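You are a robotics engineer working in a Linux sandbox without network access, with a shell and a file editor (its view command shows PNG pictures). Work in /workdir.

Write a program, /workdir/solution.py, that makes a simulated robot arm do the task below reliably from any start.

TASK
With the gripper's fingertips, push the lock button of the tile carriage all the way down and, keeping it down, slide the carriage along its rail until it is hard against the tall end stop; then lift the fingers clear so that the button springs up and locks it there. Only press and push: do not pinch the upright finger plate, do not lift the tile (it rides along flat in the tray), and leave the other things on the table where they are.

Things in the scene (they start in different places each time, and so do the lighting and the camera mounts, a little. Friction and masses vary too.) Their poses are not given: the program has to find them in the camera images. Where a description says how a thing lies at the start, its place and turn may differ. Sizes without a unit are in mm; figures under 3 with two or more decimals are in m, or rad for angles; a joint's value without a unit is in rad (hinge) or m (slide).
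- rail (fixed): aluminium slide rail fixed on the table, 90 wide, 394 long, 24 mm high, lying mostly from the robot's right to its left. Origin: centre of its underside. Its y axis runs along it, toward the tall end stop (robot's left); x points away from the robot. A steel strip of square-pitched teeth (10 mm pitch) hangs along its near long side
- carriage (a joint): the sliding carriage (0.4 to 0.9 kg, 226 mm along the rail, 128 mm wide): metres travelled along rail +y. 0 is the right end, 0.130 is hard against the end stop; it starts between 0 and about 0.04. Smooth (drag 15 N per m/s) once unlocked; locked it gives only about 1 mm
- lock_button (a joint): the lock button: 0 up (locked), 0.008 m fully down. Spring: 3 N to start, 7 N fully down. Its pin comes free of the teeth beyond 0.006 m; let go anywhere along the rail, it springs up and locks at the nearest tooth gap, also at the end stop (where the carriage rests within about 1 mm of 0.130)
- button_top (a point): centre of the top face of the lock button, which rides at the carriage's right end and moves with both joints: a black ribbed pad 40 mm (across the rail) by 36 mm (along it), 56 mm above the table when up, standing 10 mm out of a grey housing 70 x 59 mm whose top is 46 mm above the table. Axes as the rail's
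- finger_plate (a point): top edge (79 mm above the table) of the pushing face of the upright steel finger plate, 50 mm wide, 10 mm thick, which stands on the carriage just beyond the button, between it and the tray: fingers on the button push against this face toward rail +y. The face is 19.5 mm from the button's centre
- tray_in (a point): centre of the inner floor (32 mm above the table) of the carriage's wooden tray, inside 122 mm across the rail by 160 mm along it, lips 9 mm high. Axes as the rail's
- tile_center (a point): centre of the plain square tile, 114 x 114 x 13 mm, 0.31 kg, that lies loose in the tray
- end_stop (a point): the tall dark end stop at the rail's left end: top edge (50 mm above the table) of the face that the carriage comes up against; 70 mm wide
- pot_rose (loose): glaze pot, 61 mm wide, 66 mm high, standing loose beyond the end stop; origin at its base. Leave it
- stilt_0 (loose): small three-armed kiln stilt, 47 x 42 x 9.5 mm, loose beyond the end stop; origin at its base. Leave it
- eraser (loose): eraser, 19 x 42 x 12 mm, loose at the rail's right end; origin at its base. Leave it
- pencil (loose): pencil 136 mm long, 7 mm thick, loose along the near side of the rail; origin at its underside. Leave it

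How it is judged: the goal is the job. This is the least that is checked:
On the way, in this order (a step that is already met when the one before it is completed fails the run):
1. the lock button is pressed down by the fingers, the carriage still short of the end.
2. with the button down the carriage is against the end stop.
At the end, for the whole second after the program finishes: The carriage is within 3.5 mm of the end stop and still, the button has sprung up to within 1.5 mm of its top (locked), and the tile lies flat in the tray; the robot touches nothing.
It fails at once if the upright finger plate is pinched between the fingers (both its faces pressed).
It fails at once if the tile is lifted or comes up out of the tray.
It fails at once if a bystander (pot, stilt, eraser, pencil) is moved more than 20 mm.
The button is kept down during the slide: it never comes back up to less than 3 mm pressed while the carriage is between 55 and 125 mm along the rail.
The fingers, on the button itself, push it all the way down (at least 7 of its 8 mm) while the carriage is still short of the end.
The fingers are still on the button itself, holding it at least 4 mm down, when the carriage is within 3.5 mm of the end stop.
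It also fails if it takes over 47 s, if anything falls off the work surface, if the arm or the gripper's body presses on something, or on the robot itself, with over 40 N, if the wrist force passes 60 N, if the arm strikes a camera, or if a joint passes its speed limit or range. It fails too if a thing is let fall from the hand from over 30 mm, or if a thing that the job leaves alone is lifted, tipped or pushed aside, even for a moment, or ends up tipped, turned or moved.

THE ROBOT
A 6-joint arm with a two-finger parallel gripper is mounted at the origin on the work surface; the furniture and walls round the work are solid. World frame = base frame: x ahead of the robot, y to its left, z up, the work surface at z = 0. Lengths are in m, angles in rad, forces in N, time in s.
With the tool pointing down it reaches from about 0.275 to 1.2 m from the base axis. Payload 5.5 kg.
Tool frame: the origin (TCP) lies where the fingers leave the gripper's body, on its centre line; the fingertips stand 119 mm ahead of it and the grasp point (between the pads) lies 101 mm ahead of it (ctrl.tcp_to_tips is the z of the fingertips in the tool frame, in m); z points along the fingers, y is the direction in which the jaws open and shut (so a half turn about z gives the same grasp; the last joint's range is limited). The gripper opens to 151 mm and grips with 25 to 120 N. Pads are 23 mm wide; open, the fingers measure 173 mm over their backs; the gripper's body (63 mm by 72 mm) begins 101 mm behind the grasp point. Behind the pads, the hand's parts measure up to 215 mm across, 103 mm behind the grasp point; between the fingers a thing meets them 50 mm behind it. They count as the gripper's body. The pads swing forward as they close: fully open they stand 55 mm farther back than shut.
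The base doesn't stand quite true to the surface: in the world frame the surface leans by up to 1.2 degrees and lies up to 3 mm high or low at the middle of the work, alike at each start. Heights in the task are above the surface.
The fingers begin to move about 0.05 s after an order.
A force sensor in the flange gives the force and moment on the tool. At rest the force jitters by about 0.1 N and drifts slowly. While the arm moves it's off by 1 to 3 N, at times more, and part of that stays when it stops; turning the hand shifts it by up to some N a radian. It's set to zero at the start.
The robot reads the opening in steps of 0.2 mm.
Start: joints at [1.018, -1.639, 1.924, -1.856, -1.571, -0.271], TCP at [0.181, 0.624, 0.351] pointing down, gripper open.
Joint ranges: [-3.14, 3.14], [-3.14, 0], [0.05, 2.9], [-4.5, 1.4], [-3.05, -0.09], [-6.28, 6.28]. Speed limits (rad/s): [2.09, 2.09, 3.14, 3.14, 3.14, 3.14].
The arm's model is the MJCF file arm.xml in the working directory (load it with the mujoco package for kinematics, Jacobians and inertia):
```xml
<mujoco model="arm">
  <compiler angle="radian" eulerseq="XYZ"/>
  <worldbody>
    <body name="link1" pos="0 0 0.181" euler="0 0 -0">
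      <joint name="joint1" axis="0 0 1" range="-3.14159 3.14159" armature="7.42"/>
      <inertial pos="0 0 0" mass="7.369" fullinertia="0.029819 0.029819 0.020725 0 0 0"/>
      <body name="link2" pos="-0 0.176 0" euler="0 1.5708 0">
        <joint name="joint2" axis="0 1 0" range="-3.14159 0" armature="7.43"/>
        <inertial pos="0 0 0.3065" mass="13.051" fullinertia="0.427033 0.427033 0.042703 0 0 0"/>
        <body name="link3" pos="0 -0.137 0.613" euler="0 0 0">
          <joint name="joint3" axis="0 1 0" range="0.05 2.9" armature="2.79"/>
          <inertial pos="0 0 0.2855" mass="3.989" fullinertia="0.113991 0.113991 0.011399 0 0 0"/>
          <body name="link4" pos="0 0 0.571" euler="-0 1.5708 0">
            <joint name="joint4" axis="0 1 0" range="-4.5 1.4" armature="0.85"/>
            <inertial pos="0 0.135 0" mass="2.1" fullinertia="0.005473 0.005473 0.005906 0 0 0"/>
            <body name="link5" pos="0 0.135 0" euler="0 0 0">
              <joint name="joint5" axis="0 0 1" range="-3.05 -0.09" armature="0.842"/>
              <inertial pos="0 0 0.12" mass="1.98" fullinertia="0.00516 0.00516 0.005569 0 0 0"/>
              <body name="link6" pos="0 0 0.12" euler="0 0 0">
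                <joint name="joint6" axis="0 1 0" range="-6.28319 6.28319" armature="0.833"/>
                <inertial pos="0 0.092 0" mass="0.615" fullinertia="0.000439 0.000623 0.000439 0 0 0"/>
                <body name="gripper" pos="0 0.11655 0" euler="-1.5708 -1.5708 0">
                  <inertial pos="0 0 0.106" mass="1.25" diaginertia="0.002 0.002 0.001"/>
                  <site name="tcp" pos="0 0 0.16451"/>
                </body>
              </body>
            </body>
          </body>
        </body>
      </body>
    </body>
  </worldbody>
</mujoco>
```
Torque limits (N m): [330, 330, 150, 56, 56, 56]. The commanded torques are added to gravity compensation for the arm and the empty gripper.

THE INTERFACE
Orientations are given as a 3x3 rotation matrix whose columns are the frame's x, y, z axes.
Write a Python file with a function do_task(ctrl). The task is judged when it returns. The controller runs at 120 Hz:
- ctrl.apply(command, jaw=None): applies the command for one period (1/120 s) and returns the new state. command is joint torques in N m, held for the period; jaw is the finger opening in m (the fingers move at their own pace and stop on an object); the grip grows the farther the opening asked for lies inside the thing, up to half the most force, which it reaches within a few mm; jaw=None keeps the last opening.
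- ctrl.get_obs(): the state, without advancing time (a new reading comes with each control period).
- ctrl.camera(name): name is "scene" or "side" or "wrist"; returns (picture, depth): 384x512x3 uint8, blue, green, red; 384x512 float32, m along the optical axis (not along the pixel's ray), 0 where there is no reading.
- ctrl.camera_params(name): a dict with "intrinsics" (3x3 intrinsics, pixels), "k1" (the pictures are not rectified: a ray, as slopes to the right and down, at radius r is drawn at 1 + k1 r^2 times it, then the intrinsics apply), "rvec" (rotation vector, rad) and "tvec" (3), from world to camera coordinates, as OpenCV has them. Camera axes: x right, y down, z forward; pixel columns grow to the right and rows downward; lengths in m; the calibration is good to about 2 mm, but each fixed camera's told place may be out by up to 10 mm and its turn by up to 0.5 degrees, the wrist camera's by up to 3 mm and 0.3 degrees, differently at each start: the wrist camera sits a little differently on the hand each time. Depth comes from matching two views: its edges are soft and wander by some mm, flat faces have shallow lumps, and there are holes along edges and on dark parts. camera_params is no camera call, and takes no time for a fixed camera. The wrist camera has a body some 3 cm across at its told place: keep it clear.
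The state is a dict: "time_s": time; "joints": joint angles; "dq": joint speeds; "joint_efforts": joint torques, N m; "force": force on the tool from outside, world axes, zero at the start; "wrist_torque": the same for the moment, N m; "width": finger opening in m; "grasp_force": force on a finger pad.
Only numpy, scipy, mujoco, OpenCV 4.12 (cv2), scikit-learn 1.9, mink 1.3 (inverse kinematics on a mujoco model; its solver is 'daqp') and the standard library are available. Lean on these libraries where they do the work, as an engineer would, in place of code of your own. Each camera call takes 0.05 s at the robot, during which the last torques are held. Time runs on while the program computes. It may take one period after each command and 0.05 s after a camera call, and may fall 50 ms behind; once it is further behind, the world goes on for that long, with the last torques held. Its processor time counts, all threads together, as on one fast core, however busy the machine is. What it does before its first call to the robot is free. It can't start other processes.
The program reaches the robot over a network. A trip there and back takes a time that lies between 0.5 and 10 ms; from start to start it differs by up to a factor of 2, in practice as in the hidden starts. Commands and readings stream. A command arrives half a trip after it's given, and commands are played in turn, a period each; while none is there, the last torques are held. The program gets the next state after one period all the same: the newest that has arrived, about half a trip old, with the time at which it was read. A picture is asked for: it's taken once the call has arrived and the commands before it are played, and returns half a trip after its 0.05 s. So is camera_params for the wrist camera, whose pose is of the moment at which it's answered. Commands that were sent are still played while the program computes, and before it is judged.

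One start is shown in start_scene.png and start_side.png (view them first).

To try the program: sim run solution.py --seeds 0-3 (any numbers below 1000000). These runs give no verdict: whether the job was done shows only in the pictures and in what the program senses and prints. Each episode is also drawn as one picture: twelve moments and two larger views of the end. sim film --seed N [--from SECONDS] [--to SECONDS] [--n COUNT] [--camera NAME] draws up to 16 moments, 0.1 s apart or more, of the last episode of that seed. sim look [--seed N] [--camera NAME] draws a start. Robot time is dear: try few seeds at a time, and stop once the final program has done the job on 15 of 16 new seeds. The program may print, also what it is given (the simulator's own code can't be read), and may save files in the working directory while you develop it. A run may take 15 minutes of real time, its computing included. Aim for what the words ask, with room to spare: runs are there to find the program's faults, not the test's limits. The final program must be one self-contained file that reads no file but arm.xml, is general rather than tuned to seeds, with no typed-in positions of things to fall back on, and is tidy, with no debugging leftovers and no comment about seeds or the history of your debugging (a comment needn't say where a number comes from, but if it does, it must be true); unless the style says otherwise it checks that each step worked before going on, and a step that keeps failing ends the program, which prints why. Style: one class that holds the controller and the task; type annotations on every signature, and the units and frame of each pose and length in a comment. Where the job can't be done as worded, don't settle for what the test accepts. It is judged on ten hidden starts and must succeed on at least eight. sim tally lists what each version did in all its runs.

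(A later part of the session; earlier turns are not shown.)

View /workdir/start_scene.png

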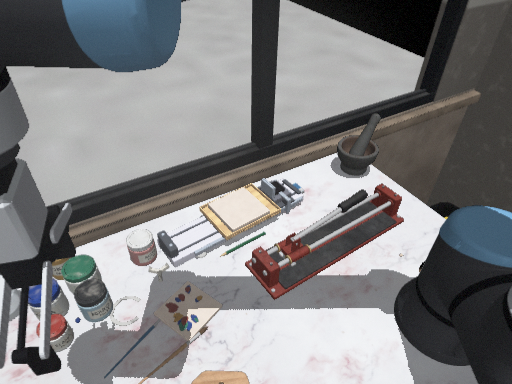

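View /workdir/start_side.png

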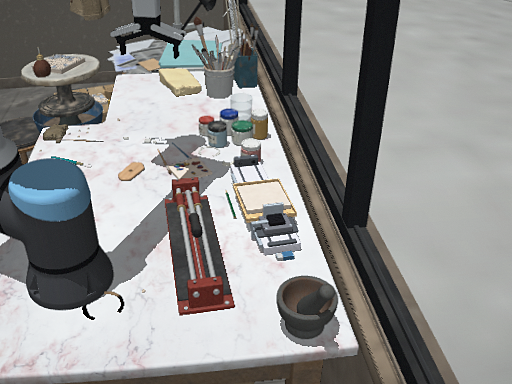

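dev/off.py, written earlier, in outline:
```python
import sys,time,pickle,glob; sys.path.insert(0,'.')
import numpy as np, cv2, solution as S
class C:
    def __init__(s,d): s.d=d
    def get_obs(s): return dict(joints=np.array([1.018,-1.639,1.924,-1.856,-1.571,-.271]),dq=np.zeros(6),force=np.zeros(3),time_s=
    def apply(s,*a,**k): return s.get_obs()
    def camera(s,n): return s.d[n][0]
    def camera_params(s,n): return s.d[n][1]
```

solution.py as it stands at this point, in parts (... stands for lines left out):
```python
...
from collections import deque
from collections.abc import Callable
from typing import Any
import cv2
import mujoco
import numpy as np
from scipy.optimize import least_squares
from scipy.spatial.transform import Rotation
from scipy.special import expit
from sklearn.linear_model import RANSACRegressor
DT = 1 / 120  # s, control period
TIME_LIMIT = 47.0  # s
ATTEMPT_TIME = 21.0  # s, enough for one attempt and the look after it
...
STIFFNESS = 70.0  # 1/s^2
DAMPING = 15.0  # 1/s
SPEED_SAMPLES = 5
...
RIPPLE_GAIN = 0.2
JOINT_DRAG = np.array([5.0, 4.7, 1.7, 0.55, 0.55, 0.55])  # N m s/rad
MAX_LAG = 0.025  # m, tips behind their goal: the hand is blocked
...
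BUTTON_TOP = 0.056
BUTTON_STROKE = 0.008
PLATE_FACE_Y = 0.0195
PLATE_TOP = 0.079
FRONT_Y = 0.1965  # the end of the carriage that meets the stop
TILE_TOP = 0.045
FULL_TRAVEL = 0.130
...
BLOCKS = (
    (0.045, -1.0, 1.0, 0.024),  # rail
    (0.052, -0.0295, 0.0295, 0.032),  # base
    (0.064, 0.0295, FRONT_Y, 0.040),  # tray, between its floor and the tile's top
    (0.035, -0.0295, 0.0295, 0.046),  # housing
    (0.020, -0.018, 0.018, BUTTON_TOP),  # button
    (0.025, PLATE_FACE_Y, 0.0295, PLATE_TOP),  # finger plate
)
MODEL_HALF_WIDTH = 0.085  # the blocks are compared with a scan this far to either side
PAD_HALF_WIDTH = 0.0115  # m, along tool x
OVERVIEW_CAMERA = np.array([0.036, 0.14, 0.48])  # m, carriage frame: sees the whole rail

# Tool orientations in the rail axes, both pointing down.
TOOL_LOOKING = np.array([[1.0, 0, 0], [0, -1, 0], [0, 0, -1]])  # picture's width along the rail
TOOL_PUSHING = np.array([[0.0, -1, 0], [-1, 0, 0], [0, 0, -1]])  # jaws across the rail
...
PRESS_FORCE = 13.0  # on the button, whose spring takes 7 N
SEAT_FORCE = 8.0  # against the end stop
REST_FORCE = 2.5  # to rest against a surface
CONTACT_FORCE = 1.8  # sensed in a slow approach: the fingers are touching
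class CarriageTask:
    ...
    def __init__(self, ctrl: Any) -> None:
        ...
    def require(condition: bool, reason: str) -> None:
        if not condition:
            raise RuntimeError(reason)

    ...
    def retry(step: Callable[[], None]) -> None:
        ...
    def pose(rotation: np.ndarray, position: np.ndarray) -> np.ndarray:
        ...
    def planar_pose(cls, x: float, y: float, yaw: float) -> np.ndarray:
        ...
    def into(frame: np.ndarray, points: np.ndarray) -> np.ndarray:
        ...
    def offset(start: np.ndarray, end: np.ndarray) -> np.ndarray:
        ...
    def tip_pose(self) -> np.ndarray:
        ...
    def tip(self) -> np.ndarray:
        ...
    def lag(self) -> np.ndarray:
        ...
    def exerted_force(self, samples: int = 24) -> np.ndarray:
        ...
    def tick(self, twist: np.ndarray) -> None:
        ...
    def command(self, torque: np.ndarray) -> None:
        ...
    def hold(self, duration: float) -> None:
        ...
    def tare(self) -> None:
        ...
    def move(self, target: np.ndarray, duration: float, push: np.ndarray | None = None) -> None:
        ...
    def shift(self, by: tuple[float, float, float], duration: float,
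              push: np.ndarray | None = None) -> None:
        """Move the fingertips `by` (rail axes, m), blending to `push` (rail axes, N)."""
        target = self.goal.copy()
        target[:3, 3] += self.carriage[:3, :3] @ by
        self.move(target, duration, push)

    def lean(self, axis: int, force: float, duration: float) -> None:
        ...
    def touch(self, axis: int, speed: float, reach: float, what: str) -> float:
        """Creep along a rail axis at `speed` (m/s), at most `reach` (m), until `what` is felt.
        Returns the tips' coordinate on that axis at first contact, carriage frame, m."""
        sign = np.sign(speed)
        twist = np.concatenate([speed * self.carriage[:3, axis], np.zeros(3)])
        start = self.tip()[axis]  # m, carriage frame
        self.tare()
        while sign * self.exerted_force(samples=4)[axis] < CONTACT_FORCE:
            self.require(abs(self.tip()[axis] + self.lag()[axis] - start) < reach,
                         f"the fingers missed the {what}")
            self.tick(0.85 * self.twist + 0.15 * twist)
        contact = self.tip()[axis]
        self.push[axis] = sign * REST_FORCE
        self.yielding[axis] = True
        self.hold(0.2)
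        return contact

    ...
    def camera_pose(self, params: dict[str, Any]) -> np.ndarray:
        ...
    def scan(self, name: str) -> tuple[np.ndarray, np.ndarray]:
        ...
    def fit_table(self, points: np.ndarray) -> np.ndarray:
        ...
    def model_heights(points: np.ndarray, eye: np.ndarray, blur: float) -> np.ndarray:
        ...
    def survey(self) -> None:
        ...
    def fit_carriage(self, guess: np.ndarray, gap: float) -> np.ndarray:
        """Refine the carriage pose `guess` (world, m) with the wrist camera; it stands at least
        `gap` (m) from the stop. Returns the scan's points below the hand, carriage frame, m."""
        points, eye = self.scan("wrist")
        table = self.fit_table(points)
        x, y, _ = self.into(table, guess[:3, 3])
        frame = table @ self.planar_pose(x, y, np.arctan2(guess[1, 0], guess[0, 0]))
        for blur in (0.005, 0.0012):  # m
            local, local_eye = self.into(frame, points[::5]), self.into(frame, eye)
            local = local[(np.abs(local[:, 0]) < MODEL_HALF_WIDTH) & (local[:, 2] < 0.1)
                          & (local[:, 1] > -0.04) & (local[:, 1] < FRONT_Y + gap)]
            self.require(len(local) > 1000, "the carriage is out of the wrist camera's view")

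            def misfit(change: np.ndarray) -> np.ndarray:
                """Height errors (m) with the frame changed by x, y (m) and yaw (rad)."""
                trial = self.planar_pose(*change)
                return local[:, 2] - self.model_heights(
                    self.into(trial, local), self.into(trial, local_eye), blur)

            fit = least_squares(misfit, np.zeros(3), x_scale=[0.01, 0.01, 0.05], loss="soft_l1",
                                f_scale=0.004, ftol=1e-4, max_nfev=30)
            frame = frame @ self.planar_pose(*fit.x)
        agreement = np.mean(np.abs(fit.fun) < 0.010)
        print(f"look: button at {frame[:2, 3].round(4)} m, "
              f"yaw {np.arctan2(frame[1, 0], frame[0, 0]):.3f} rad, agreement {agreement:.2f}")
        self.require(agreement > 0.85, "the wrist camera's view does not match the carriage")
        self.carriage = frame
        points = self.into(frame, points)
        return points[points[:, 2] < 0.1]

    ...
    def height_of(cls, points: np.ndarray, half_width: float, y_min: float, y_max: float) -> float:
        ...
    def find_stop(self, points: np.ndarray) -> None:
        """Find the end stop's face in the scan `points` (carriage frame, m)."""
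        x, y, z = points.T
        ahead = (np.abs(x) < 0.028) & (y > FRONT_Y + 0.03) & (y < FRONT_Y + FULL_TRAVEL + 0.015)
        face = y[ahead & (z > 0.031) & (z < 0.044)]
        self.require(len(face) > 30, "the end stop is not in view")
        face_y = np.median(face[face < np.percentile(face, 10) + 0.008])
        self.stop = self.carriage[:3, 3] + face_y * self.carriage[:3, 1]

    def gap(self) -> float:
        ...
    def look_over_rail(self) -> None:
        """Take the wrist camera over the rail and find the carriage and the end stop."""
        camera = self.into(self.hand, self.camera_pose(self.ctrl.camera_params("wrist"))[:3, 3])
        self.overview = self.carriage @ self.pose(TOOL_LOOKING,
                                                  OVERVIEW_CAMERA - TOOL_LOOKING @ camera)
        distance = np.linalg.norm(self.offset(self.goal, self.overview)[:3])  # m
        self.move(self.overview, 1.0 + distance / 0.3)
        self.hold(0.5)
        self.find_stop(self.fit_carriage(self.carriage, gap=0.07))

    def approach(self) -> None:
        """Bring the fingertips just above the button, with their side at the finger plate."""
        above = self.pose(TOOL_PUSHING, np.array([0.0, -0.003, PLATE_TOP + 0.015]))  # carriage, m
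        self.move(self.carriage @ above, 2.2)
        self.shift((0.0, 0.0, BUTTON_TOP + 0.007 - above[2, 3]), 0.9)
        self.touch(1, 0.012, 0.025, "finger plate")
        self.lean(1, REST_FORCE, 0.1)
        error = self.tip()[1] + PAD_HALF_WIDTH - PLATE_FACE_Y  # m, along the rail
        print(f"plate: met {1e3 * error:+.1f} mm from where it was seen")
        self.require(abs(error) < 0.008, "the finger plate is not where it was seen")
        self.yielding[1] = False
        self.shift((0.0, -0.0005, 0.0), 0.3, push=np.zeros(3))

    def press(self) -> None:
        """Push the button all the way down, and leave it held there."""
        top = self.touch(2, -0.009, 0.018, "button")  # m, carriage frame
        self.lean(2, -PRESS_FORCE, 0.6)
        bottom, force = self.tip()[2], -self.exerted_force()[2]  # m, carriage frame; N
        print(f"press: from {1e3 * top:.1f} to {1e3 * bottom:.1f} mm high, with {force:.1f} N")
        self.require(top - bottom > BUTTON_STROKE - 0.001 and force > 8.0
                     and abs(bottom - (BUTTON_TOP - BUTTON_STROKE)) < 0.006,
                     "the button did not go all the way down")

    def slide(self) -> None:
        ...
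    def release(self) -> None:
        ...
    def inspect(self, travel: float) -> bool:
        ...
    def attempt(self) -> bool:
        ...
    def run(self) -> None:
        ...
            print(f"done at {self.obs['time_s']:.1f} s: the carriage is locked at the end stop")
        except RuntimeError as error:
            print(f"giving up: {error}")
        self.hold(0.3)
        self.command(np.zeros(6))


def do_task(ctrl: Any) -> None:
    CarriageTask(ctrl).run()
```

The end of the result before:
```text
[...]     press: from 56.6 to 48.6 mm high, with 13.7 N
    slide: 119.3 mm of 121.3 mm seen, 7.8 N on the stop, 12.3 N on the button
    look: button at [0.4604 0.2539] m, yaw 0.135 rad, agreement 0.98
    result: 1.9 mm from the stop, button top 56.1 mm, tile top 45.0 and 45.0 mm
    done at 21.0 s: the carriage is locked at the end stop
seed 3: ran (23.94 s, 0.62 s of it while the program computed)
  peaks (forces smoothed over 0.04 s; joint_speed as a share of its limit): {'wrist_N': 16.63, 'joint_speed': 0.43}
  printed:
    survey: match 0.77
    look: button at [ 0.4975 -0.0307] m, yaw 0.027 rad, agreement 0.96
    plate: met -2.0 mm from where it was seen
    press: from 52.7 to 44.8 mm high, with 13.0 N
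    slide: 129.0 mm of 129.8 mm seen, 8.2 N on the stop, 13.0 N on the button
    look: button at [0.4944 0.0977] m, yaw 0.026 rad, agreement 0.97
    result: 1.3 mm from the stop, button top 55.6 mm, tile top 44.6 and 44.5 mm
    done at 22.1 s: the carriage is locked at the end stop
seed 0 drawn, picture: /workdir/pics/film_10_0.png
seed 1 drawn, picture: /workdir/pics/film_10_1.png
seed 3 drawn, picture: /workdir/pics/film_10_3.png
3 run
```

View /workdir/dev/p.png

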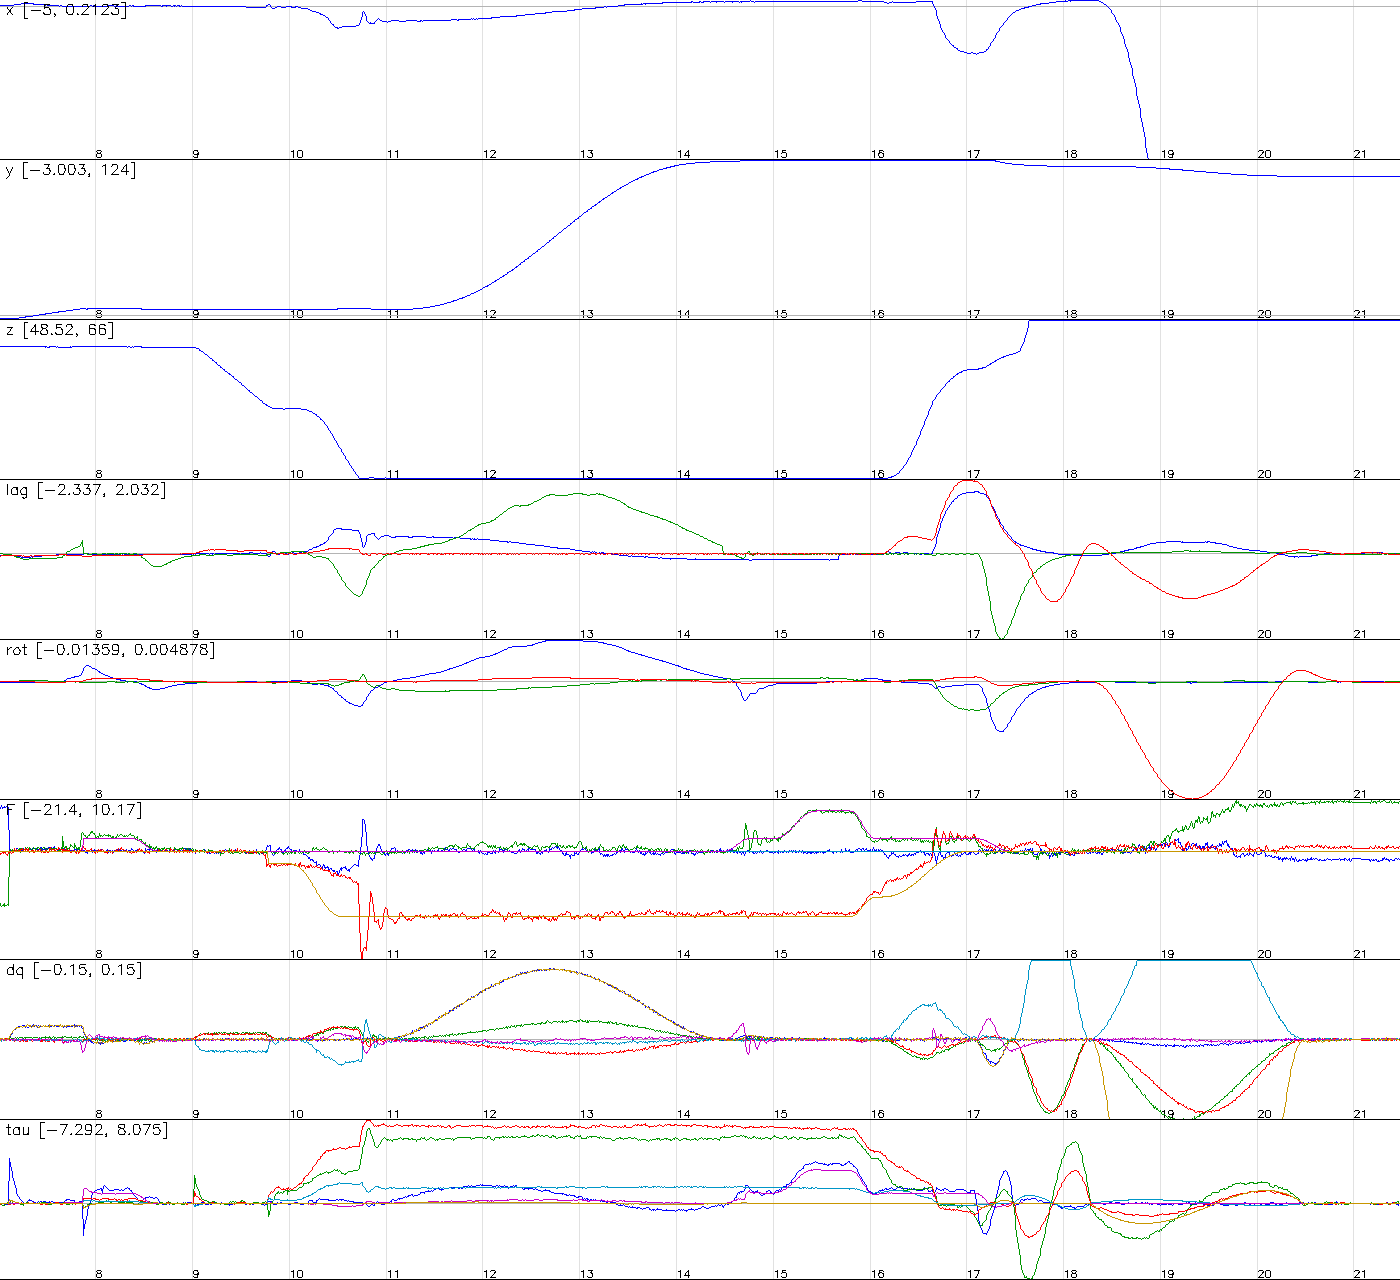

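View /workdir/pics/film_10_3.png

```bash
cd /workdir; sim film --seed 3 --from 8 --to 19.5 --n 12 --camera wrist; python - <<'E'
import sys; sys.path.insert(0,'dev')
from off import *
ims=[]
for f in sorted(glob.glob('dev/log_*'))[-3:]:
    d=pickle.load(open(f,'rb')); t=S.CarriageTask(C(None)); t.carriage=d['c1']; t.stop=d['stop']; (img,_),p=d['pics']['wrist']; ims.append(draw(t,img,p)[50:530,100:1400])
cv2.imwrite('dev/w.png',np.vstack(ims))
E
```

View /workdir/dev/w.png

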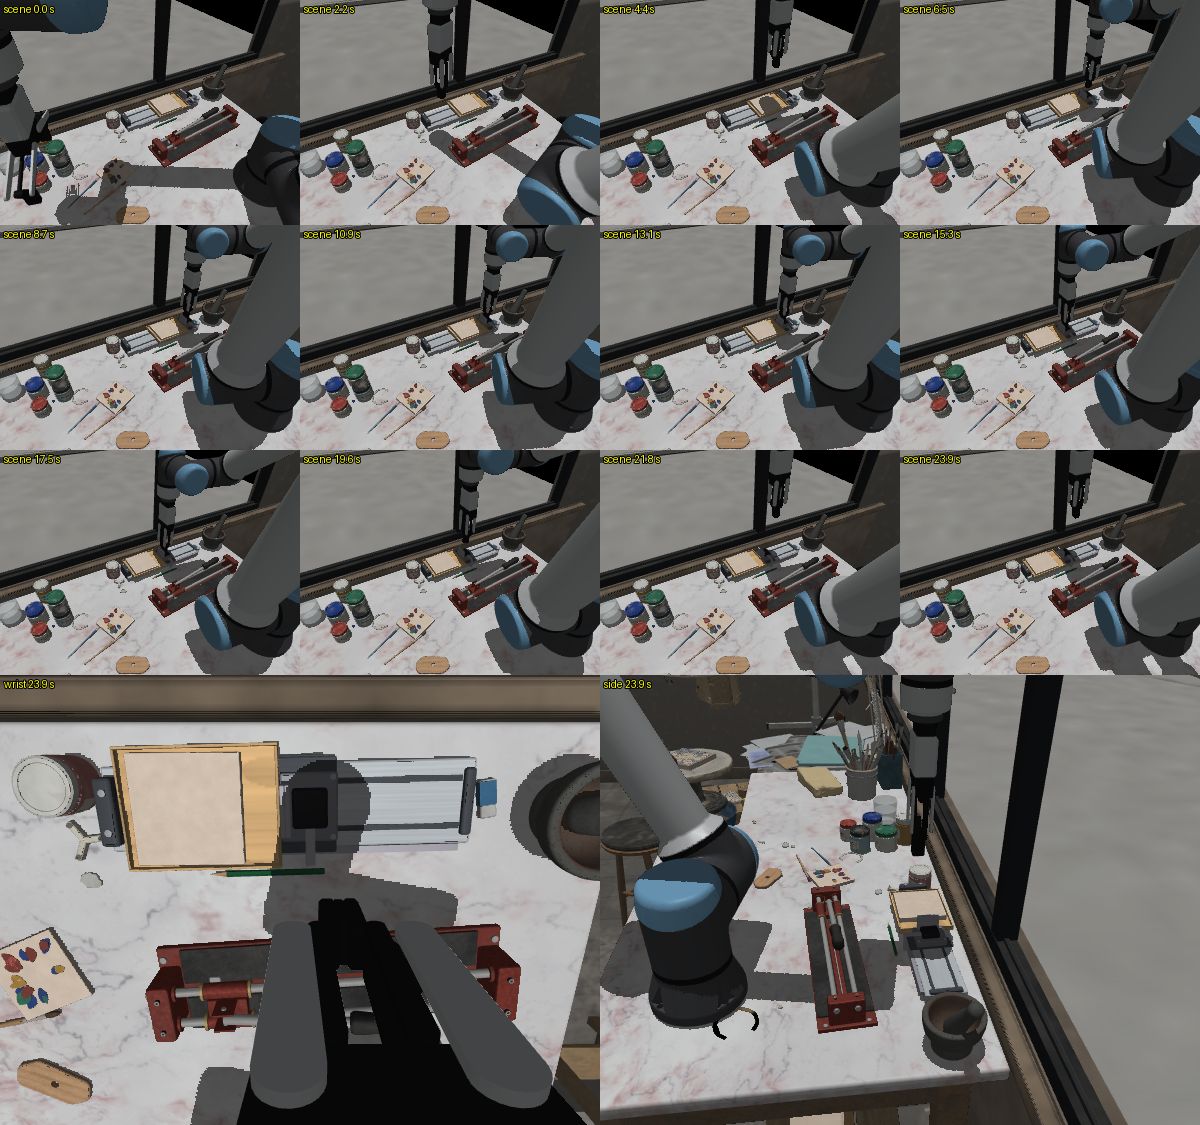

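```text
picture: /workdir/pics/part_2_3.png
```

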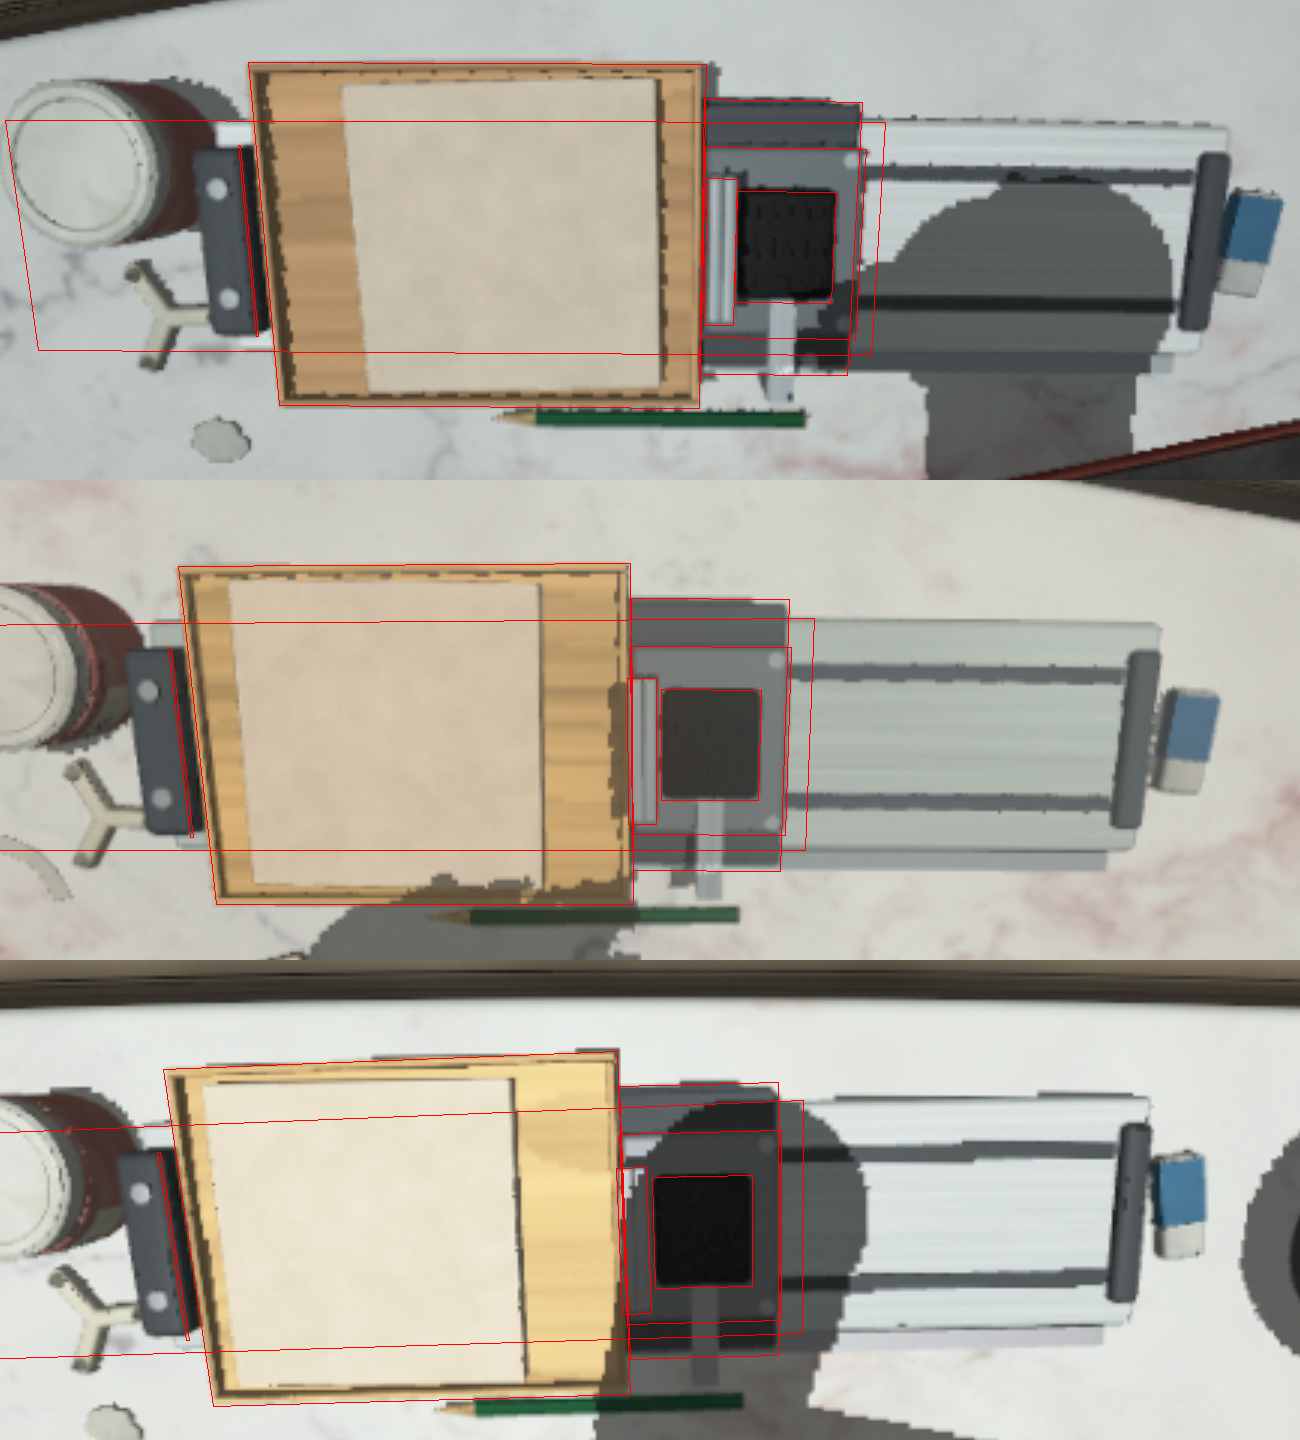

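View /workdir/pics/part_2_3.png

```bash
cd /workdir; python - <<'E'
s=open('solution.py').read()
def rep(a,b):
    global s
    assert s.count(a)==1,(s.count(a),a); s=s.replace(a,b)
rep("BUTTON_TOP + 0.007 - above","BUTTON_TOP + 0.010 - above")
rep('self.touch(2, -0.009, 0.018, "button")','self.touch(2, -0.009, 0.022, "button")')
rep("BUTTON_STROKE)) < 0.006","BUTTON_STROKE)) < 0.007")
rep('''        """Refine the carriage pose `guess` (world, m) with the wrist camera; it stands at least
        `gap` (m) from the stop. Returns the scan's points below the hand, carriage frame, m."""''',
'''        """Refine the carriage pose `guess` (world, m) with the wrist camera, given that it stands
        at least `gap` (m) from the stop. Returns the scan below the hand, carriage frame, m."""''')
rep('''        points, eye = self.scan("wrist")
        table = self.fit_table(points)
        x, y, _ = self.into(table, guess[:3, 3])
''','''        points, eye = self.scan("wrist")  # world, m
        table = self.fit_table(points)  # world, m
        x, y, _ = self.into(table, guess[:3, 3])  # table frame, m
''')
rep("        for blur in (0.005, 0.0012):  # m\n","        for blur in (0.005, 0.0012):  # m; each pass improves `frame`, the pose in the world\n")
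rep("        face = y[ahead & (z > 0.031) & (z < 0.044)]\n","        face = y[ahead & (z > 0.031) & (z < 0.044)]  # between the rail's top and the stop's\n")
rep('''        camera = self.into(self.hand, self.camera_pose(self.ctrl.camera_params("wrist"))[:3, 3])
''','''        camera_pose = self.camera_pose(self.ctrl.camera_params("wrist"))  # world, m
        camera = self.into(self.hand, camera_pose[:3, 3])  # from the fingertips, tool axes, m
''')
rep("MODEL_HALF_WIDTH = 0.085  # the","MODEL_HALF_WIDTH = 0.085  # m, the")
rep("        target = self.goal.copy()\n","        target = self.goal.copy()  # world, m\n")
rep("        contact = self.tip()[axis]\n","        contact = self.tip()[axis]  # m, carriage frame\n")
rep('''        if not condition:''','''        """Fail the present step with `reason` unless `condition` holds."""
        if not condition:''')
rep("def do_task(ctrl: Any) -> None:\n","def do_task(ctrl: Any) -> None:\n")
open('solution.py','w').write(s)
E
awk 'length>100' solution.py; cat solution.py
```

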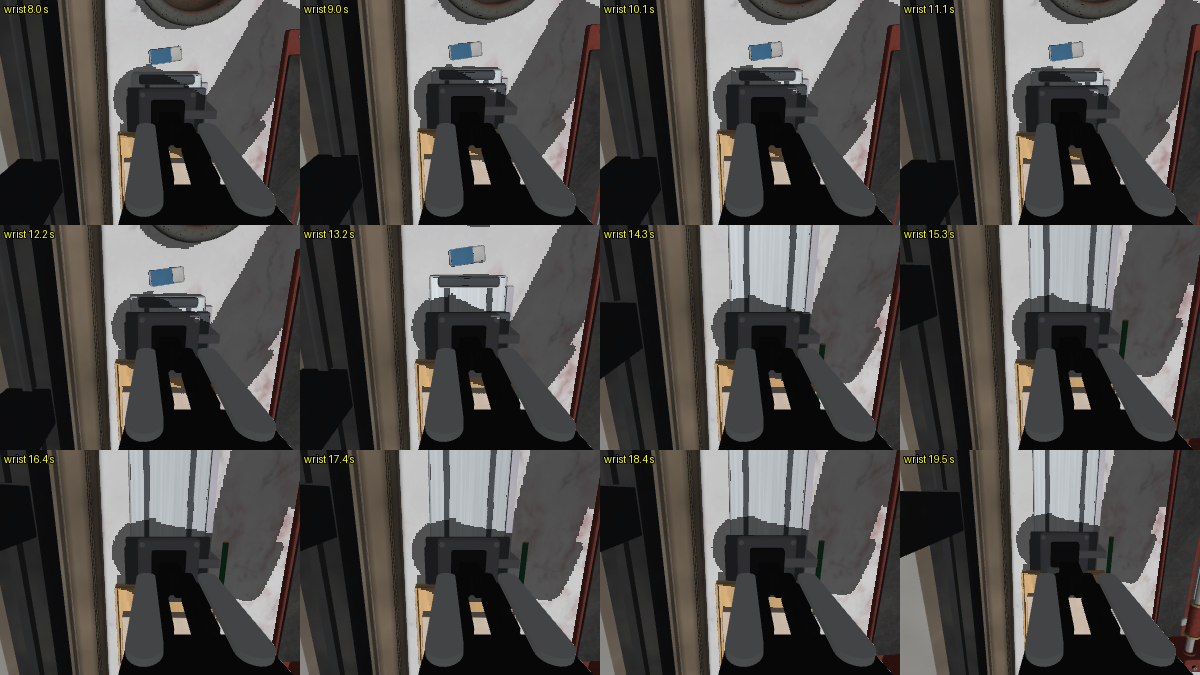

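```text
"""Press the tile carriage's lock button, slide the carriage to the end stop, let it lock.

The fingers stay shut, jaws across the rail, so their tips stand on the button while their
flat side bears on the finger plate. The fixed cameras find the carriage roughly, the wrist
camera finds it precisely and checks the result, and the contacts are force controlled.

Units are m, rad, N and s. Poses are 4x4 matrices. Frames:
  world     the robot's base frame.
  table     z = 0 is the work surface, x and y are nearly the world's.
  carriage  origin on the table under the button's centre, y along the rail toward the end
            stop, x away from the robot, z up. Its axes are also called the rail axes.
"""
from collections import deque
from collections.abc import Callable
from typing import Any

import cv2
import mujoco
import numpy as np
from scipy.optimize import least_squares
from scipy.spatial.transform import Rotation
from scipy.special import expit
from sklearn.linear_model import RANSACRegressor

DT = 1 / 120  # s, control period
TIME_LIMIT = 47.0  # s
ATTEMPT_TIME = 21.0  # s, enough for one attempt and the look after it

# Servo gains, per unit of inertia. The speed error is averaged over a few periods: with the
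# network's delay, unfiltered damping would excite the arm's vibrations at 15 to 30 Hz.
STIFFNESS = 70.0  # 1/s^2
DAMPING = 15.0  # 1/s
SPEED_SAMPLES = 5
# In contact, this share of the sensed force's ripple is added to the push. Arriving about a
# quarter cycle late, it damps the arm's bouncing on a hard surface.
RIPPLE_GAIN = 0.2
JOINT_DRAG = np.array([5.0, 4.7, 1.7, 0.55, 0.55, 0.55])  # N m s/rad
MAX_LAG = 0.025  # m, tips behind their goal: the hand is blocked

# Geometry, m, carriage frame.
BUTTON_TOP = 0.056
BUTTON_STROKE = 0.008
PLATE_FACE_Y = 0.0195
PLATE_TOP = 0.079
FRONT_Y = 0.1965  # the end of the carriage that meets the stop
TILE_TOP = 0.045
FULL_TRAVEL = 0.130
# The carriage from above, as blocks (half width in x, least y, greatest y, top z).
BLOCKS = (
    (0.045, -1.0, 1.0, 0.024),  # rail
    (0.052, -0.0295, 0.0295, 0.032),  # base
    (0.064, 0.0295, FRONT_Y, 0.040),  # tray, between its floor and the tile's top
    (0.035, -0.0295, 0.0295, 0.046),  # housing
    (0.020, -0.018, 0.018, BUTTON_TOP),  # button
    (0.025, PLATE_FACE_Y, 0.0295, PLATE_TOP),  # finger plate
)
MODEL_HALF_WIDTH = 0.085  # m, the blocks are compared with a scan this far to either side
PAD_HALF_WIDTH = 0.0115  # m, along tool x
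OVERVIEW_CAMERA = np.array([0.036, 0.14, 0.48])  # m, carriage frame: sees the whole rail

# Tool orientations in the rail axes, both pointing down.
TOOL_LOOKING = np.array([[1.0, 0, 0], [0, -1, 0], [0, 0, -1]])  # picture's width along the rail
TOOL_PUSHING = np.array([[0.0, -1, 0], [-1, 0, 0], [0, 0, -1]])  # jaws across the rail

# Forces, N.
PRESS_FORCE = 13.0  # on the button, whose spring takes 7 N
SEAT_FORCE = 8.0  # against the end stop
REST_FORCE = 2.5  # to rest against a surface
CONTACT_FORCE = 1.8  # sensed in a slow approach: the fingers are touching


class CarriageTask:
    """Holds the robot's controller and carries out the task with it."""

    def __init__(self, ctrl: Any) -> None:
        self.model = mujoco.MjModel.from_xml_path("arm.xml")
        self.model.opt.gravity[:] = 0  # the robot compensates for gravity itself
        self.data = mujoco.MjData(self.model)
        self.ctrl = ctrl
        self.obs = ctrl.get_obs()
        self.hand = self.tip_pose()  # measured fingertip pose, world, m
        self.goal = self.hand.copy()  # wanted fingertip pose, world, m
        self.twist = np.zeros(6)  # goal's velocity, world, m/s and rad/s
        self.speed_errors = deque([np.zeros(6)], maxlen=SPEED_SAMPLES)  # world, m/s and rad/s
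        self.push = np.zeros(3)  # force the tips exert, rail axes, N
        self.yielding = np.zeros(3, bool)  # rail axes under force instead of position control
        self.forces = deque([self.obs["force"]], maxlen=24)  # latest readings, world, N
        self.force_zero = np.zeros(3)  # the reading without contact, world, N
        self.carriage = np.eye(4)  # carriage pose as last seen, world, m
        self.stop = np.zeros(3)  # foot of the end stop's face, world, m
        self.overview = np.eye(4)  # fingertip pose for looking at the rail, world, m

    # ---------------------------------------------------------------- helpers

    @staticmethod
    def require(condition: bool, reason: str) -> None:
        """Fail the present step with `reason` unless `condition` holds."""
        if not condition:
            raise RuntimeError(reason)

    @staticmethod
    def retry(step: Callable[[], None]) -> None:
        """Run a step up to three times, until it passes its own checks."""
        for _ in range(2):
            try:
                return step()
            except RuntimeError as error:
                print(f"trying again: {error}")
        step()

    @staticmethod
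    def pose(rotation: np.ndarray, position: np.ndarray) -> np.ndarray:
        """A pose from a 3x3 rotation and a position (m), both in the same parent frame."""
        return np.block([[rotation, np.reshape(position, (3, 1))], [np.zeros(3), 1.0]])

    @classmethod
    def planar_pose(cls, x: float, y: float, yaw: float) -> np.ndarray:
        """A pose at x, y (m) and yaw (rad) on the z = 0 plane of its parent frame."""
        return cls.pose(Rotation.from_euler("z", yaw).as_matrix(), np.array([x, y, 0.0]))

    @staticmethod
    def into(frame: np.ndarray, points: np.ndarray) -> np.ndarray:
        """Points (m) given in the parent of the pose `frame`, expressed in `frame`."""
        return (points - frame[:3, 3]) @ frame[:3, :3]

    @staticmethod
    def offset(start: np.ndarray, end: np.ndarray) -> np.ndarray:
        """Shift (m) and rotation vector (rad), world, from one world pose to another."""
        turn = Rotation.from_matrix(end[:3, :3] @ start[:3, :3].T).as_rotvec()
        return np.concatenate([end[:3, 3] - start[:3, 3], turn])

    # ---------------------------------------------------------------- motion

    def tip_pose(self) -> np.ndarray:
        """Set the arm's model to the latest reading; returns the fingertip pose, world, m."""
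        self.data.qpos[:] = self.obs["joints"]
        self.data.qvel[:] = self.obs["dq"]
        mujoco.mj_forward(self.model, self.data)
        tcp = self.data.site("tcp")
        rotation = tcp.xmat.reshape(3, 3)
        return self.pose(rotation, tcp.xpos + self.ctrl.tcp_to_tips * rotation[:, 2])

    def tip(self) -> np.ndarray:
        """Fingertip position, carriage frame, m."""
        return self.into(self.carriage, self.hand[:3, 3])

    def lag(self) -> np.ndarray:
        """How far the fingertips are behind their goal, rail axes, m."""
        return self.into(self.carriage, self.goal[:3, 3]) - self.tip()

    def exerted_force(self, samples: int = 24) -> np.ndarray:
        """Force the tips exert by the wrist sensor's latest `samples`, rail axes, N."""
        reading = np.mean(list(self.forces)[-samples:], axis=0)
        return (self.force_zero - reading) @ self.carriage[:3, :3]

    def tick(self, twist: np.ndarray) -> None:
        """One period of hybrid control; the goal moves at `twist` (world, m/s and rad/s)."""
        jacobian, jacobian_rate = np.zeros((2, 6, 6))
        point, body = self.hand[:3, 3].copy(), self.model.body("gripper").id
        mujoco.mj_jac(self.model, self.data, jacobian[:3], jacobian[3:], point, body)
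        mujoco.mj_jacDot(self.model, self.data, jacobian_rate[:3], jacobian_rate[3:], point, body)
        axes, dq = self.carriage[:3, :3], self.obs["dq"]

        self.goal[:3, 3] -= axes @ (self.lag() * self.yielding)
        self.speed_errors.append(twist - jacobian @ dq)
        acceleration = ((twist - self.twist) / DT
                        + STIFFNESS * self.offset(self.hand, self.goal)
                        + DAMPING * np.mean(self.speed_errors, axis=0))
        torque = np.zeros(6)
        mujoco.mj_mulM(self.model, self.data, torque,
                       np.linalg.solve(jacobian, acceleration - jacobian_rate @ dq))
        torque += self.data.qfrc_bias + JOINT_DRAG * np.linalg.solve(jacobian, twist)
        ripple = self.exerted_force(samples=1) - self.exerted_force()
        push = self.push + RIPPLE_GAIN * ripple * self.yielding.any()
        self.command(torque + jacobian[:3].T @ axes @ push)

        self.twist = twist
        self.goal[:3, 3] += twist[:3] * DT
        self.goal[:3, :3] = Rotation.from_rotvec(twist[3:] * DT).as_matrix() @ self.goal[:3, :3]

    def command(self, torque: np.ndarray) -> None:
        """Apply joint torques (N m) for one period, fingers shut, and take in the reading."""
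        self.obs = self.ctrl.apply(torque, jaw=0.0)
        self.forces.append(self.obs["force"])
        self.hand = self.tip_pose()

    def hold(self, duration: float) -> None:
        """Bring the goal smoothly to rest and keep it there for `duration` (s)."""
        for _ in range(round(duration / DT)):
            self.tick(0.85 * self.twist)

    def tare(self) -> None:
        """Stand still, touching nothing, and zero the force sensor."""
        self.hold(0.35)
        self.force_zero = np.mean(self.forces, axis=0)

    def move(self, target: np.ndarray, duration: float, push: np.ndarray | None = None) -> None:
        """Go straight to a fingertip pose (world, m), blending to `push` (rail axes, N)."""
        offset = self.offset(self.goal, target)
        push_change = np.zeros(3) if push is None else push - self.push
        phase = np.linspace(0, 1, round(duration / DT) + 1)
        for step in np.diff(phase**3 * (10 - 15 * phase + 6 * phase**2)):
            self.push = self.push + step * push_change
            self.tick(step * offset / DT)
            self.require(np.linalg.norm(self.lag()) < MAX_LAG, "the hand is blocked")

    def shift(self, by: tuple[float, float, float], duration: float,
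              push: np.ndarray | None = None) -> None:
        """Move the fingertips `by` (rail axes, m), blending to `push` (rail axes, N)."""
        target = self.goal.copy()  # world, m
        target[:3, 3] += self.carriage[:3, :3] @ by
        self.move(target, duration, push)

    def lean(self, axis: int, force: float, duration: float) -> None:
        """Put one rail axis under force control, blend the tips' force along it to `force` (N)
        and wait until they stand still."""
        self.yielding[axis] = True
        push = self.push.copy()
        push[axis] = force
        self.move(self.goal, duration, push)
        for _ in range(10):
            before = self.tip()[axis]  # m, carriage frame
            self.hold(0.2)
            if abs(self.tip()[axis] - before) < 0.0002:
                return
        raise RuntimeError("the fingers do not come to rest against anything")

    def touch(self, axis: int, speed: float, reach: float, what: str) -> float:
        """Creep along a rail axis at `speed` (m/s), at most `reach` (m), until `what` is felt.
        Returns the tips' coordinate on that axis at first contact, carriage frame, m."""
        sign = np.sign(speed)
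        twist = np.concatenate([speed * self.carriage[:3, axis], np.zeros(3)])
        start = self.tip()[axis]  # m, carriage frame
        self.tare()
        while sign * self.exerted_force(samples=4)[axis] < CONTACT_FORCE:
            self.require(abs(self.tip()[axis] + self.lag()[axis] - start) < reach,
                         f"the fingers missed the {what}")
            self.tick(0.85 * self.twist + 0.15 * twist)
        contact = self.tip()[axis]  # m, carriage frame
        self.push[axis] = sign * REST_FORCE
        self.yielding[axis] = True
        self.hold(0.2)
        return contact

    # ---------------------------------------------------------------- perception

    def camera_pose(self, params: dict[str, Any]) -> np.ndarray:
        """A camera's pose, world, m."""
        rotation = Rotation.from_rotvec(np.array(params["rvec"])).as_matrix()
        return np.linalg.inv(self.pose(rotation, params["tvec"]))

    def scan(self, name: str) -> tuple[np.ndarray, np.ndarray]:
        """A camera's depth points and its own position, world, m. The arm must be at rest."""
        self.command(np.zeros(6))  # this torque is held while the picture is worked on
        _, depth = self.ctrl.camera(name)
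        params = self.ctrl.camera_params(name)
        rows, columns = np.nonzero(depth > 0)
        self.require(len(rows) > 1000, f"the {name} camera gives no depth")
        pixels = np.column_stack([columns, rows]).astype(float)[:, None]
        slopes = cv2.undistortPoints(pixels, params["intrinsics"],
                                     np.array([params["k1"], 0, 0, 0]))[:, 0]
        points = np.column_stack([slopes, np.ones(len(rows))]) * depth[rows, columns, None]
        camera = self.camera_pose(params)
        return points @ camera[:3, :3].T + camera[:3, 3], camera[:3, 3]

    def fit_table(self, points: np.ndarray) -> np.ndarray:
        """The table's pose (world, m) from a scan's points (world, m)."""
        low = points[(np.abs(points[:, 2]) < 0.04) & (np.hypot(*points[:, :2].T) < 1.2)][::20]
        self.require(len(low) > 100, "the table is not in view")
        plane = RANSACRegressor(residual_threshold=0.003, min_samples=3, stop_probability=0.99999,
                                random_state=0).fit(low[:, :2], low[:, 2]).estimator_
        tilt, _ = Rotation.align_vectors([np.append(-plane.coef_, 1.0)], [[0.0, 0.0, 1.0]])
        return self.pose(tilt.as_matrix(), np.array([0.0, 0.0, plane.intercept_]))

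    @staticmethod
    def model_heights(points: np.ndarray, eye: np.ndarray, blur: float) -> np.ndarray:
        """Heights (m) at which the rays from `eye` through `points` (carriage frame, m) meet
        the tops of the blocks, whose edges are softened over `blur` (m)."""
        slopes = (eye[:2] - points[:, :2]) / (eye[2] - points[:, 2:])
        heights = np.zeros(len(points))
        for half_width, y_min, y_max, top in BLOCKS:
            x, y = (points[:, :2] + slopes * (top - points[:, 2:])).T
            inside = np.minimum(half_width - np.abs(x), np.minimum(y - y_min, y_max - y))
            heights += expit(inside / blur) * (top - heights)
        return heights

    def survey(self) -> None:
        """Find the carriage roughly, matching the blocks to the fixed cameras' height maps."""
        cell = 0.005  # m
        corner, shape = np.array([0.0, -1.0]), (240, 400)  # table frame: m, and cells in x, y
        levels = np.array([0.0, 0.024, 0.043, 0.070])  # m above the table
        level_edges = [-0.008, 0.010, 0.031, 0.055, 0.090]  # m above the table
        seen = np.zeros((*shape, len(levels)), np.float32)
        for name in ("scene", "side"):
            points, _ = self.scan(name)
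            points = self.into(self.fit_table(points), points)
            counts, _ = np.histogramdd(points, [corner[0] + cell * np.arange(shape[0] + 1),
                                                corner[1] + cell * np.arange(shape[1] + 1),
                                                level_edges])
            seen += counts > 0
        seen /= np.maximum(seen.sum(axis=2, keepdims=True), 1)

        radius = 36  # cells
        centre = np.array([0.0, 0.12, 0.0])  # middle of the template, carriage frame, m
        grid = cell * np.mgrid[-radius:radius + 1, -radius:radius + 1, 0:1].reshape(3, -1).T
        best_score = 0.0
        for yaw in np.radians(np.arange(-40, 41, 4)):
            turn = self.planar_pose(0.0, 0.0, yaw)
            local = self.into(turn, grid) + centre
            heights = self.model_heights(local, np.array([0.0, 0.0, 100.0]), 1e-4)
            used = np.all(np.abs(local - centre)[:, :2] < [MODEL_HALF_WIDTH, 0.16], axis=1)
            template = np.eye(len(levels))[np.abs(heights[:, None] - levels).argmin(axis=1)]
            template = (template * used[:, None] / used.sum()).astype(np.float32)
            scores = cv2.matchTemplate(seen, template.reshape(2 * radius + 1, 2 * radius + 1, -1),
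                                       cv2.TM_CCORR)
            if scores.max() > best_score:
                best_score = scores.max()
                index = np.array(np.unravel_index(scores.argmax(), scores.shape))
                x, y = corner + cell * (index + radius + 0.5) - (turn[:3, :3] @ centre)[:2]
                self.carriage = self.planar_pose(x, y, yaw)
        print(f"survey: match {best_score:.2f}")
        self.require(best_score > 0.45, "the fixed cameras do not show the carriage")

    def fit_carriage(self, guess: np.ndarray, gap: float) -> np.ndarray:
        """Refine the carriage pose `guess` (world, m) with the wrist camera, given that it stands
        at least `gap` (m) from the stop. Returns the scan below the hand, carriage frame, m."""
        points, eye = self.scan("wrist")  # world, m
        table = self.fit_table(points)  # world, m
        x, y, _ = self.into(table, guess[:3, 3])  # table frame, m
        frame = table @ self.planar_pose(x, y, np.arctan2(guess[1, 0], guess[0, 0]))
        for blur in (0.005, 0.0012):  # m; each pass improves `frame`, the pose in the world
            local, local_eye = self.into(frame, points[::5]), self.into(frame, eye)
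            local = local[(np.abs(local[:, 0]) < MODEL_HALF_WIDTH) & (local[:, 2] < 0.1)
                          & (local[:, 1] > -0.04) & (local[:, 1] < FRONT_Y + gap)]
            self.require(len(local) > 1000, "the carriage is out of the wrist camera's view")

            def misfit(change: np.ndarray) -> np.ndarray:
                """Height errors (m) with the frame changed by x, y (m) and yaw (rad)."""
                trial = self.planar_pose(*change)
                return local[:, 2] - self.model_heights(
                    self.into(trial, local), self.into(trial, local_eye), blur)

            fit = least_squares(misfit, np.zeros(3), x_scale=[0.01, 0.01, 0.05], loss="soft_l1",
                                f_scale=0.004, ftol=1e-4, max_nfev=30)
            frame = frame @ self.planar_pose(*fit.x)
        agreement = np.mean(np.abs(fit.fun) < 0.010)
        print(f"look: button at {frame[:2, 3].round(4)} m, "
              f"yaw {np.arctan2(frame[1, 0], frame[0, 0]):.3f} rad, agreement {agreement:.2f}")
        self.require(agreement > 0.85, "the wrist camera's view does not match the carriage")
        self.carriage = frame
        points = self.into(frame, points)
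        return points[points[:, 2] < 0.1]

    @classmethod
    def height_of(cls, points: np.ndarray, half_width: float, y_min: float, y_max: float) -> float:
        """Median height of a patch of the scan `points`; all in the carriage frame, m."""
        x, y, z = points.T
        patch = z[(np.abs(x) < half_width) & (y > y_min) & (y < y_max)]
        cls.require(len(patch) > 20, "part of the carriage is hidden from the wrist camera")
        return float(np.median(patch))

    def find_stop(self, points: np.ndarray) -> None:
        """Find the end stop's face in the scan `points` (carriage frame, m)."""
        x, y, z = points.T
        ahead = (np.abs(x) < 0.028) & (y > FRONT_Y + 0.03) & (y < FRONT_Y + FULL_TRAVEL + 0.015)
        face = y[ahead & (z > 0.031) & (z < 0.044)]  # between the rail's top and the stop's
        self.require(len(face) > 30, "the end stop is not in view")
        face_y = np.median(face[face < np.percentile(face, 10) + 0.008])
        self.stop = self.carriage[:3, 3] + face_y * self.carriage[:3, 1]

    def gap(self) -> float:
        """Distance (m) along the rail from the carriage, as last seen, to the end stop."""
        return self.into(self.carriage, self.stop)[1] - FRONT_Y

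    # ---------------------------------------------------------------- the task's steps

    def look_over_rail(self) -> None:
        """Take the wrist camera over the rail and find the carriage and the end stop."""
        camera_pose = self.camera_pose(self.ctrl.camera_params("wrist"))  # world, m
        camera = self.into(self.hand, camera_pose[:3, 3])  # from the fingertips, tool axes, m
        self.overview = self.carriage @ self.pose(TOOL_LOOKING,
                                                  OVERVIEW_CAMERA - TOOL_LOOKING @ camera)
        distance = np.linalg.norm(self.offset(self.goal, self.overview)[:3])  # m
        self.move(self.overview, 1.0 + distance / 0.3)
        self.hold(0.5)
        self.find_stop(self.fit_carriage(self.carriage, gap=0.07))

    def approach(self) -> None:
        """Bring the fingertips just above the button, with their side at the finger plate."""
        above = self.pose(TOOL_PUSHING, np.array([0.0, -0.003, PLATE_TOP + 0.015]))  # carriage, m
        self.move(self.carriage @ above, 2.2)
        self.shift((0.0, 0.0, BUTTON_TOP + 0.010 - above[2, 3]), 0.9)
        self.touch(1, 0.012, 0.025, "finger plate")
        self.lean(1, REST_FORCE, 0.1)
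        error = self.tip()[1] + PAD_HALF_WIDTH - PLATE_FACE_Y  # m, along the rail
        print(f"plate: met {1e3 * error:+.1f} mm from where it was seen")
        self.require(abs(error) < 0.008, "the finger plate is not where it was seen")
        self.yielding[1] = False
        self.shift((0.0, -0.0005, 0.0), 0.3, push=np.zeros(3))

    def press(self) -> None:
        """Push the button all the way down, and leave it held there."""
        top = self.touch(2, -0.009, 0.022, "button")  # m, carriage frame
        self.lean(2, -PRESS_FORCE, 0.6)
        bottom, force = self.tip()[2], -self.exerted_force()[2]  # m, carriage frame; N
        print(f"press: from {1e3 * top:.1f} to {1e3 * bottom:.1f} mm high, with {force:.1f} N")
        self.require(top - bottom > BUTTON_STROKE - 0.001 and force > 8.0
                     and abs(bottom - (BUTTON_TOP - BUTTON_STROKE)) < 0.007,
                     "the button did not go all the way down")

    def slide(self) -> None:
        """Keeping the button down, push the carriage hard against the end stop."""
        start = self.tip()[1]  # m, carriage frame
        self.shift((0.0, max(self.gap() - 0.003, 0.0), 0.0), 3.5)
        self.lean(1, REST_FORCE, 0.3)
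        self.lean(1, SEAT_FORCE, 0.5)
        travel, force = self.tip()[1] - start, self.exerted_force()  # m; N, rail axes
        print(f"slide: {1e3 * travel:.1f} mm of {1e3 * self.gap():.1f} mm seen, "
              f"{force[1]:.1f} N on the stop, {-force[2]:.1f} N on the button")
        self.require(force[1] > SEAT_FORCE / 2, "the carriage is not hard against anything")
        self.require(travel > self.gap() - 0.006, "the carriage stuck short of the end stop")

    def release(self) -> None:
        """Let the button up while still leaning lightly on the plate, then lift clear."""
        light = np.array([0.0, min(self.push[1], REST_FORCE), 0.0])  # N, rail axes
        self.goal[:3, 3] = self.hand[:3, 3]
        self.hold(0.1)
        self.move(self.goal, 0.3, push=light + [0.0, 0.0, self.push[2] * 0.7])
        self.yielding[2] = False
        self.shift((0.0, 0.0, BUTTON_STROKE + 0.006), 1.0, push=light)
        self.yielding[1] = False
        self.shift((0.0, -0.005, 0.0), 0.4, push=np.zeros(3))
        self.shift((0.0, 0.0, 0.05), 0.8)

    def inspect(self, travel: float) -> bool:
        """Look at the carriage, pushed `travel` (m) along the rail; True if the job is done."""
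        self.move(self.overview, 2.2)
        self.hold(0.5)
        points = self.fit_carriage(self.carriage @ self.planar_pose(0.0, travel, 0.0), gap=0.0)
        button = self.height_of(points, 0.012, -0.010, 0.006)  # m above the table
        tile = [self.height_of(points, 0.045, y, y + 0.02) for y in (0.085, 0.12)]  # likewise
        print(f"result: {1e3 * self.gap():.1f} mm from the stop, button top {1e3 * button:.1f} mm, "
              f"tile top {1e3 * tile[0]:.1f} and {1e3 * tile[1]:.1f} mm")
        self.require(np.allclose(tile, TILE_TOP, atol=0.004), "the tile is not flat in the tray")
        return self.gap() < 0.0035 and button > BUTTON_TOP - 0.003

    def attempt(self) -> bool:
        """Press, slide, let go and look; True if the carriage is locked at the end stop."""
        try:
            self.approach()
            self.press()
            self.slide()
        except RuntimeError as error:
            print(f"step failed: {error}")
        travel = max(self.tip()[1] + PAD_HALF_WIDTH - PLATE_FACE_Y, 0.0)  # m, along the rail
        self.release()
        return self.inspect(travel)

    def run(self) -> None:
        """Do the whole task, and print how it ended."""
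        try:
            self.retry(self.survey)
            self.retry(self.look_over_rail)
            while not self.attempt():
                self.require(self.obs["time_s"] < TIME_LIMIT - ATTEMPT_TIME,
                             "the carriage is not locked at the stop, and there is no time left")
            print(f"done at {self.obs['time_s']:.1f} s: the carriage is locked at the end stop")
        except RuntimeError as error:
            print(f"giving up: {error}")
        self.hold(0.3)
        self.command(np.zeros(6))


def do_task(ctrl: Any) -> None:
    CarriageTask(ctrl).run()
```

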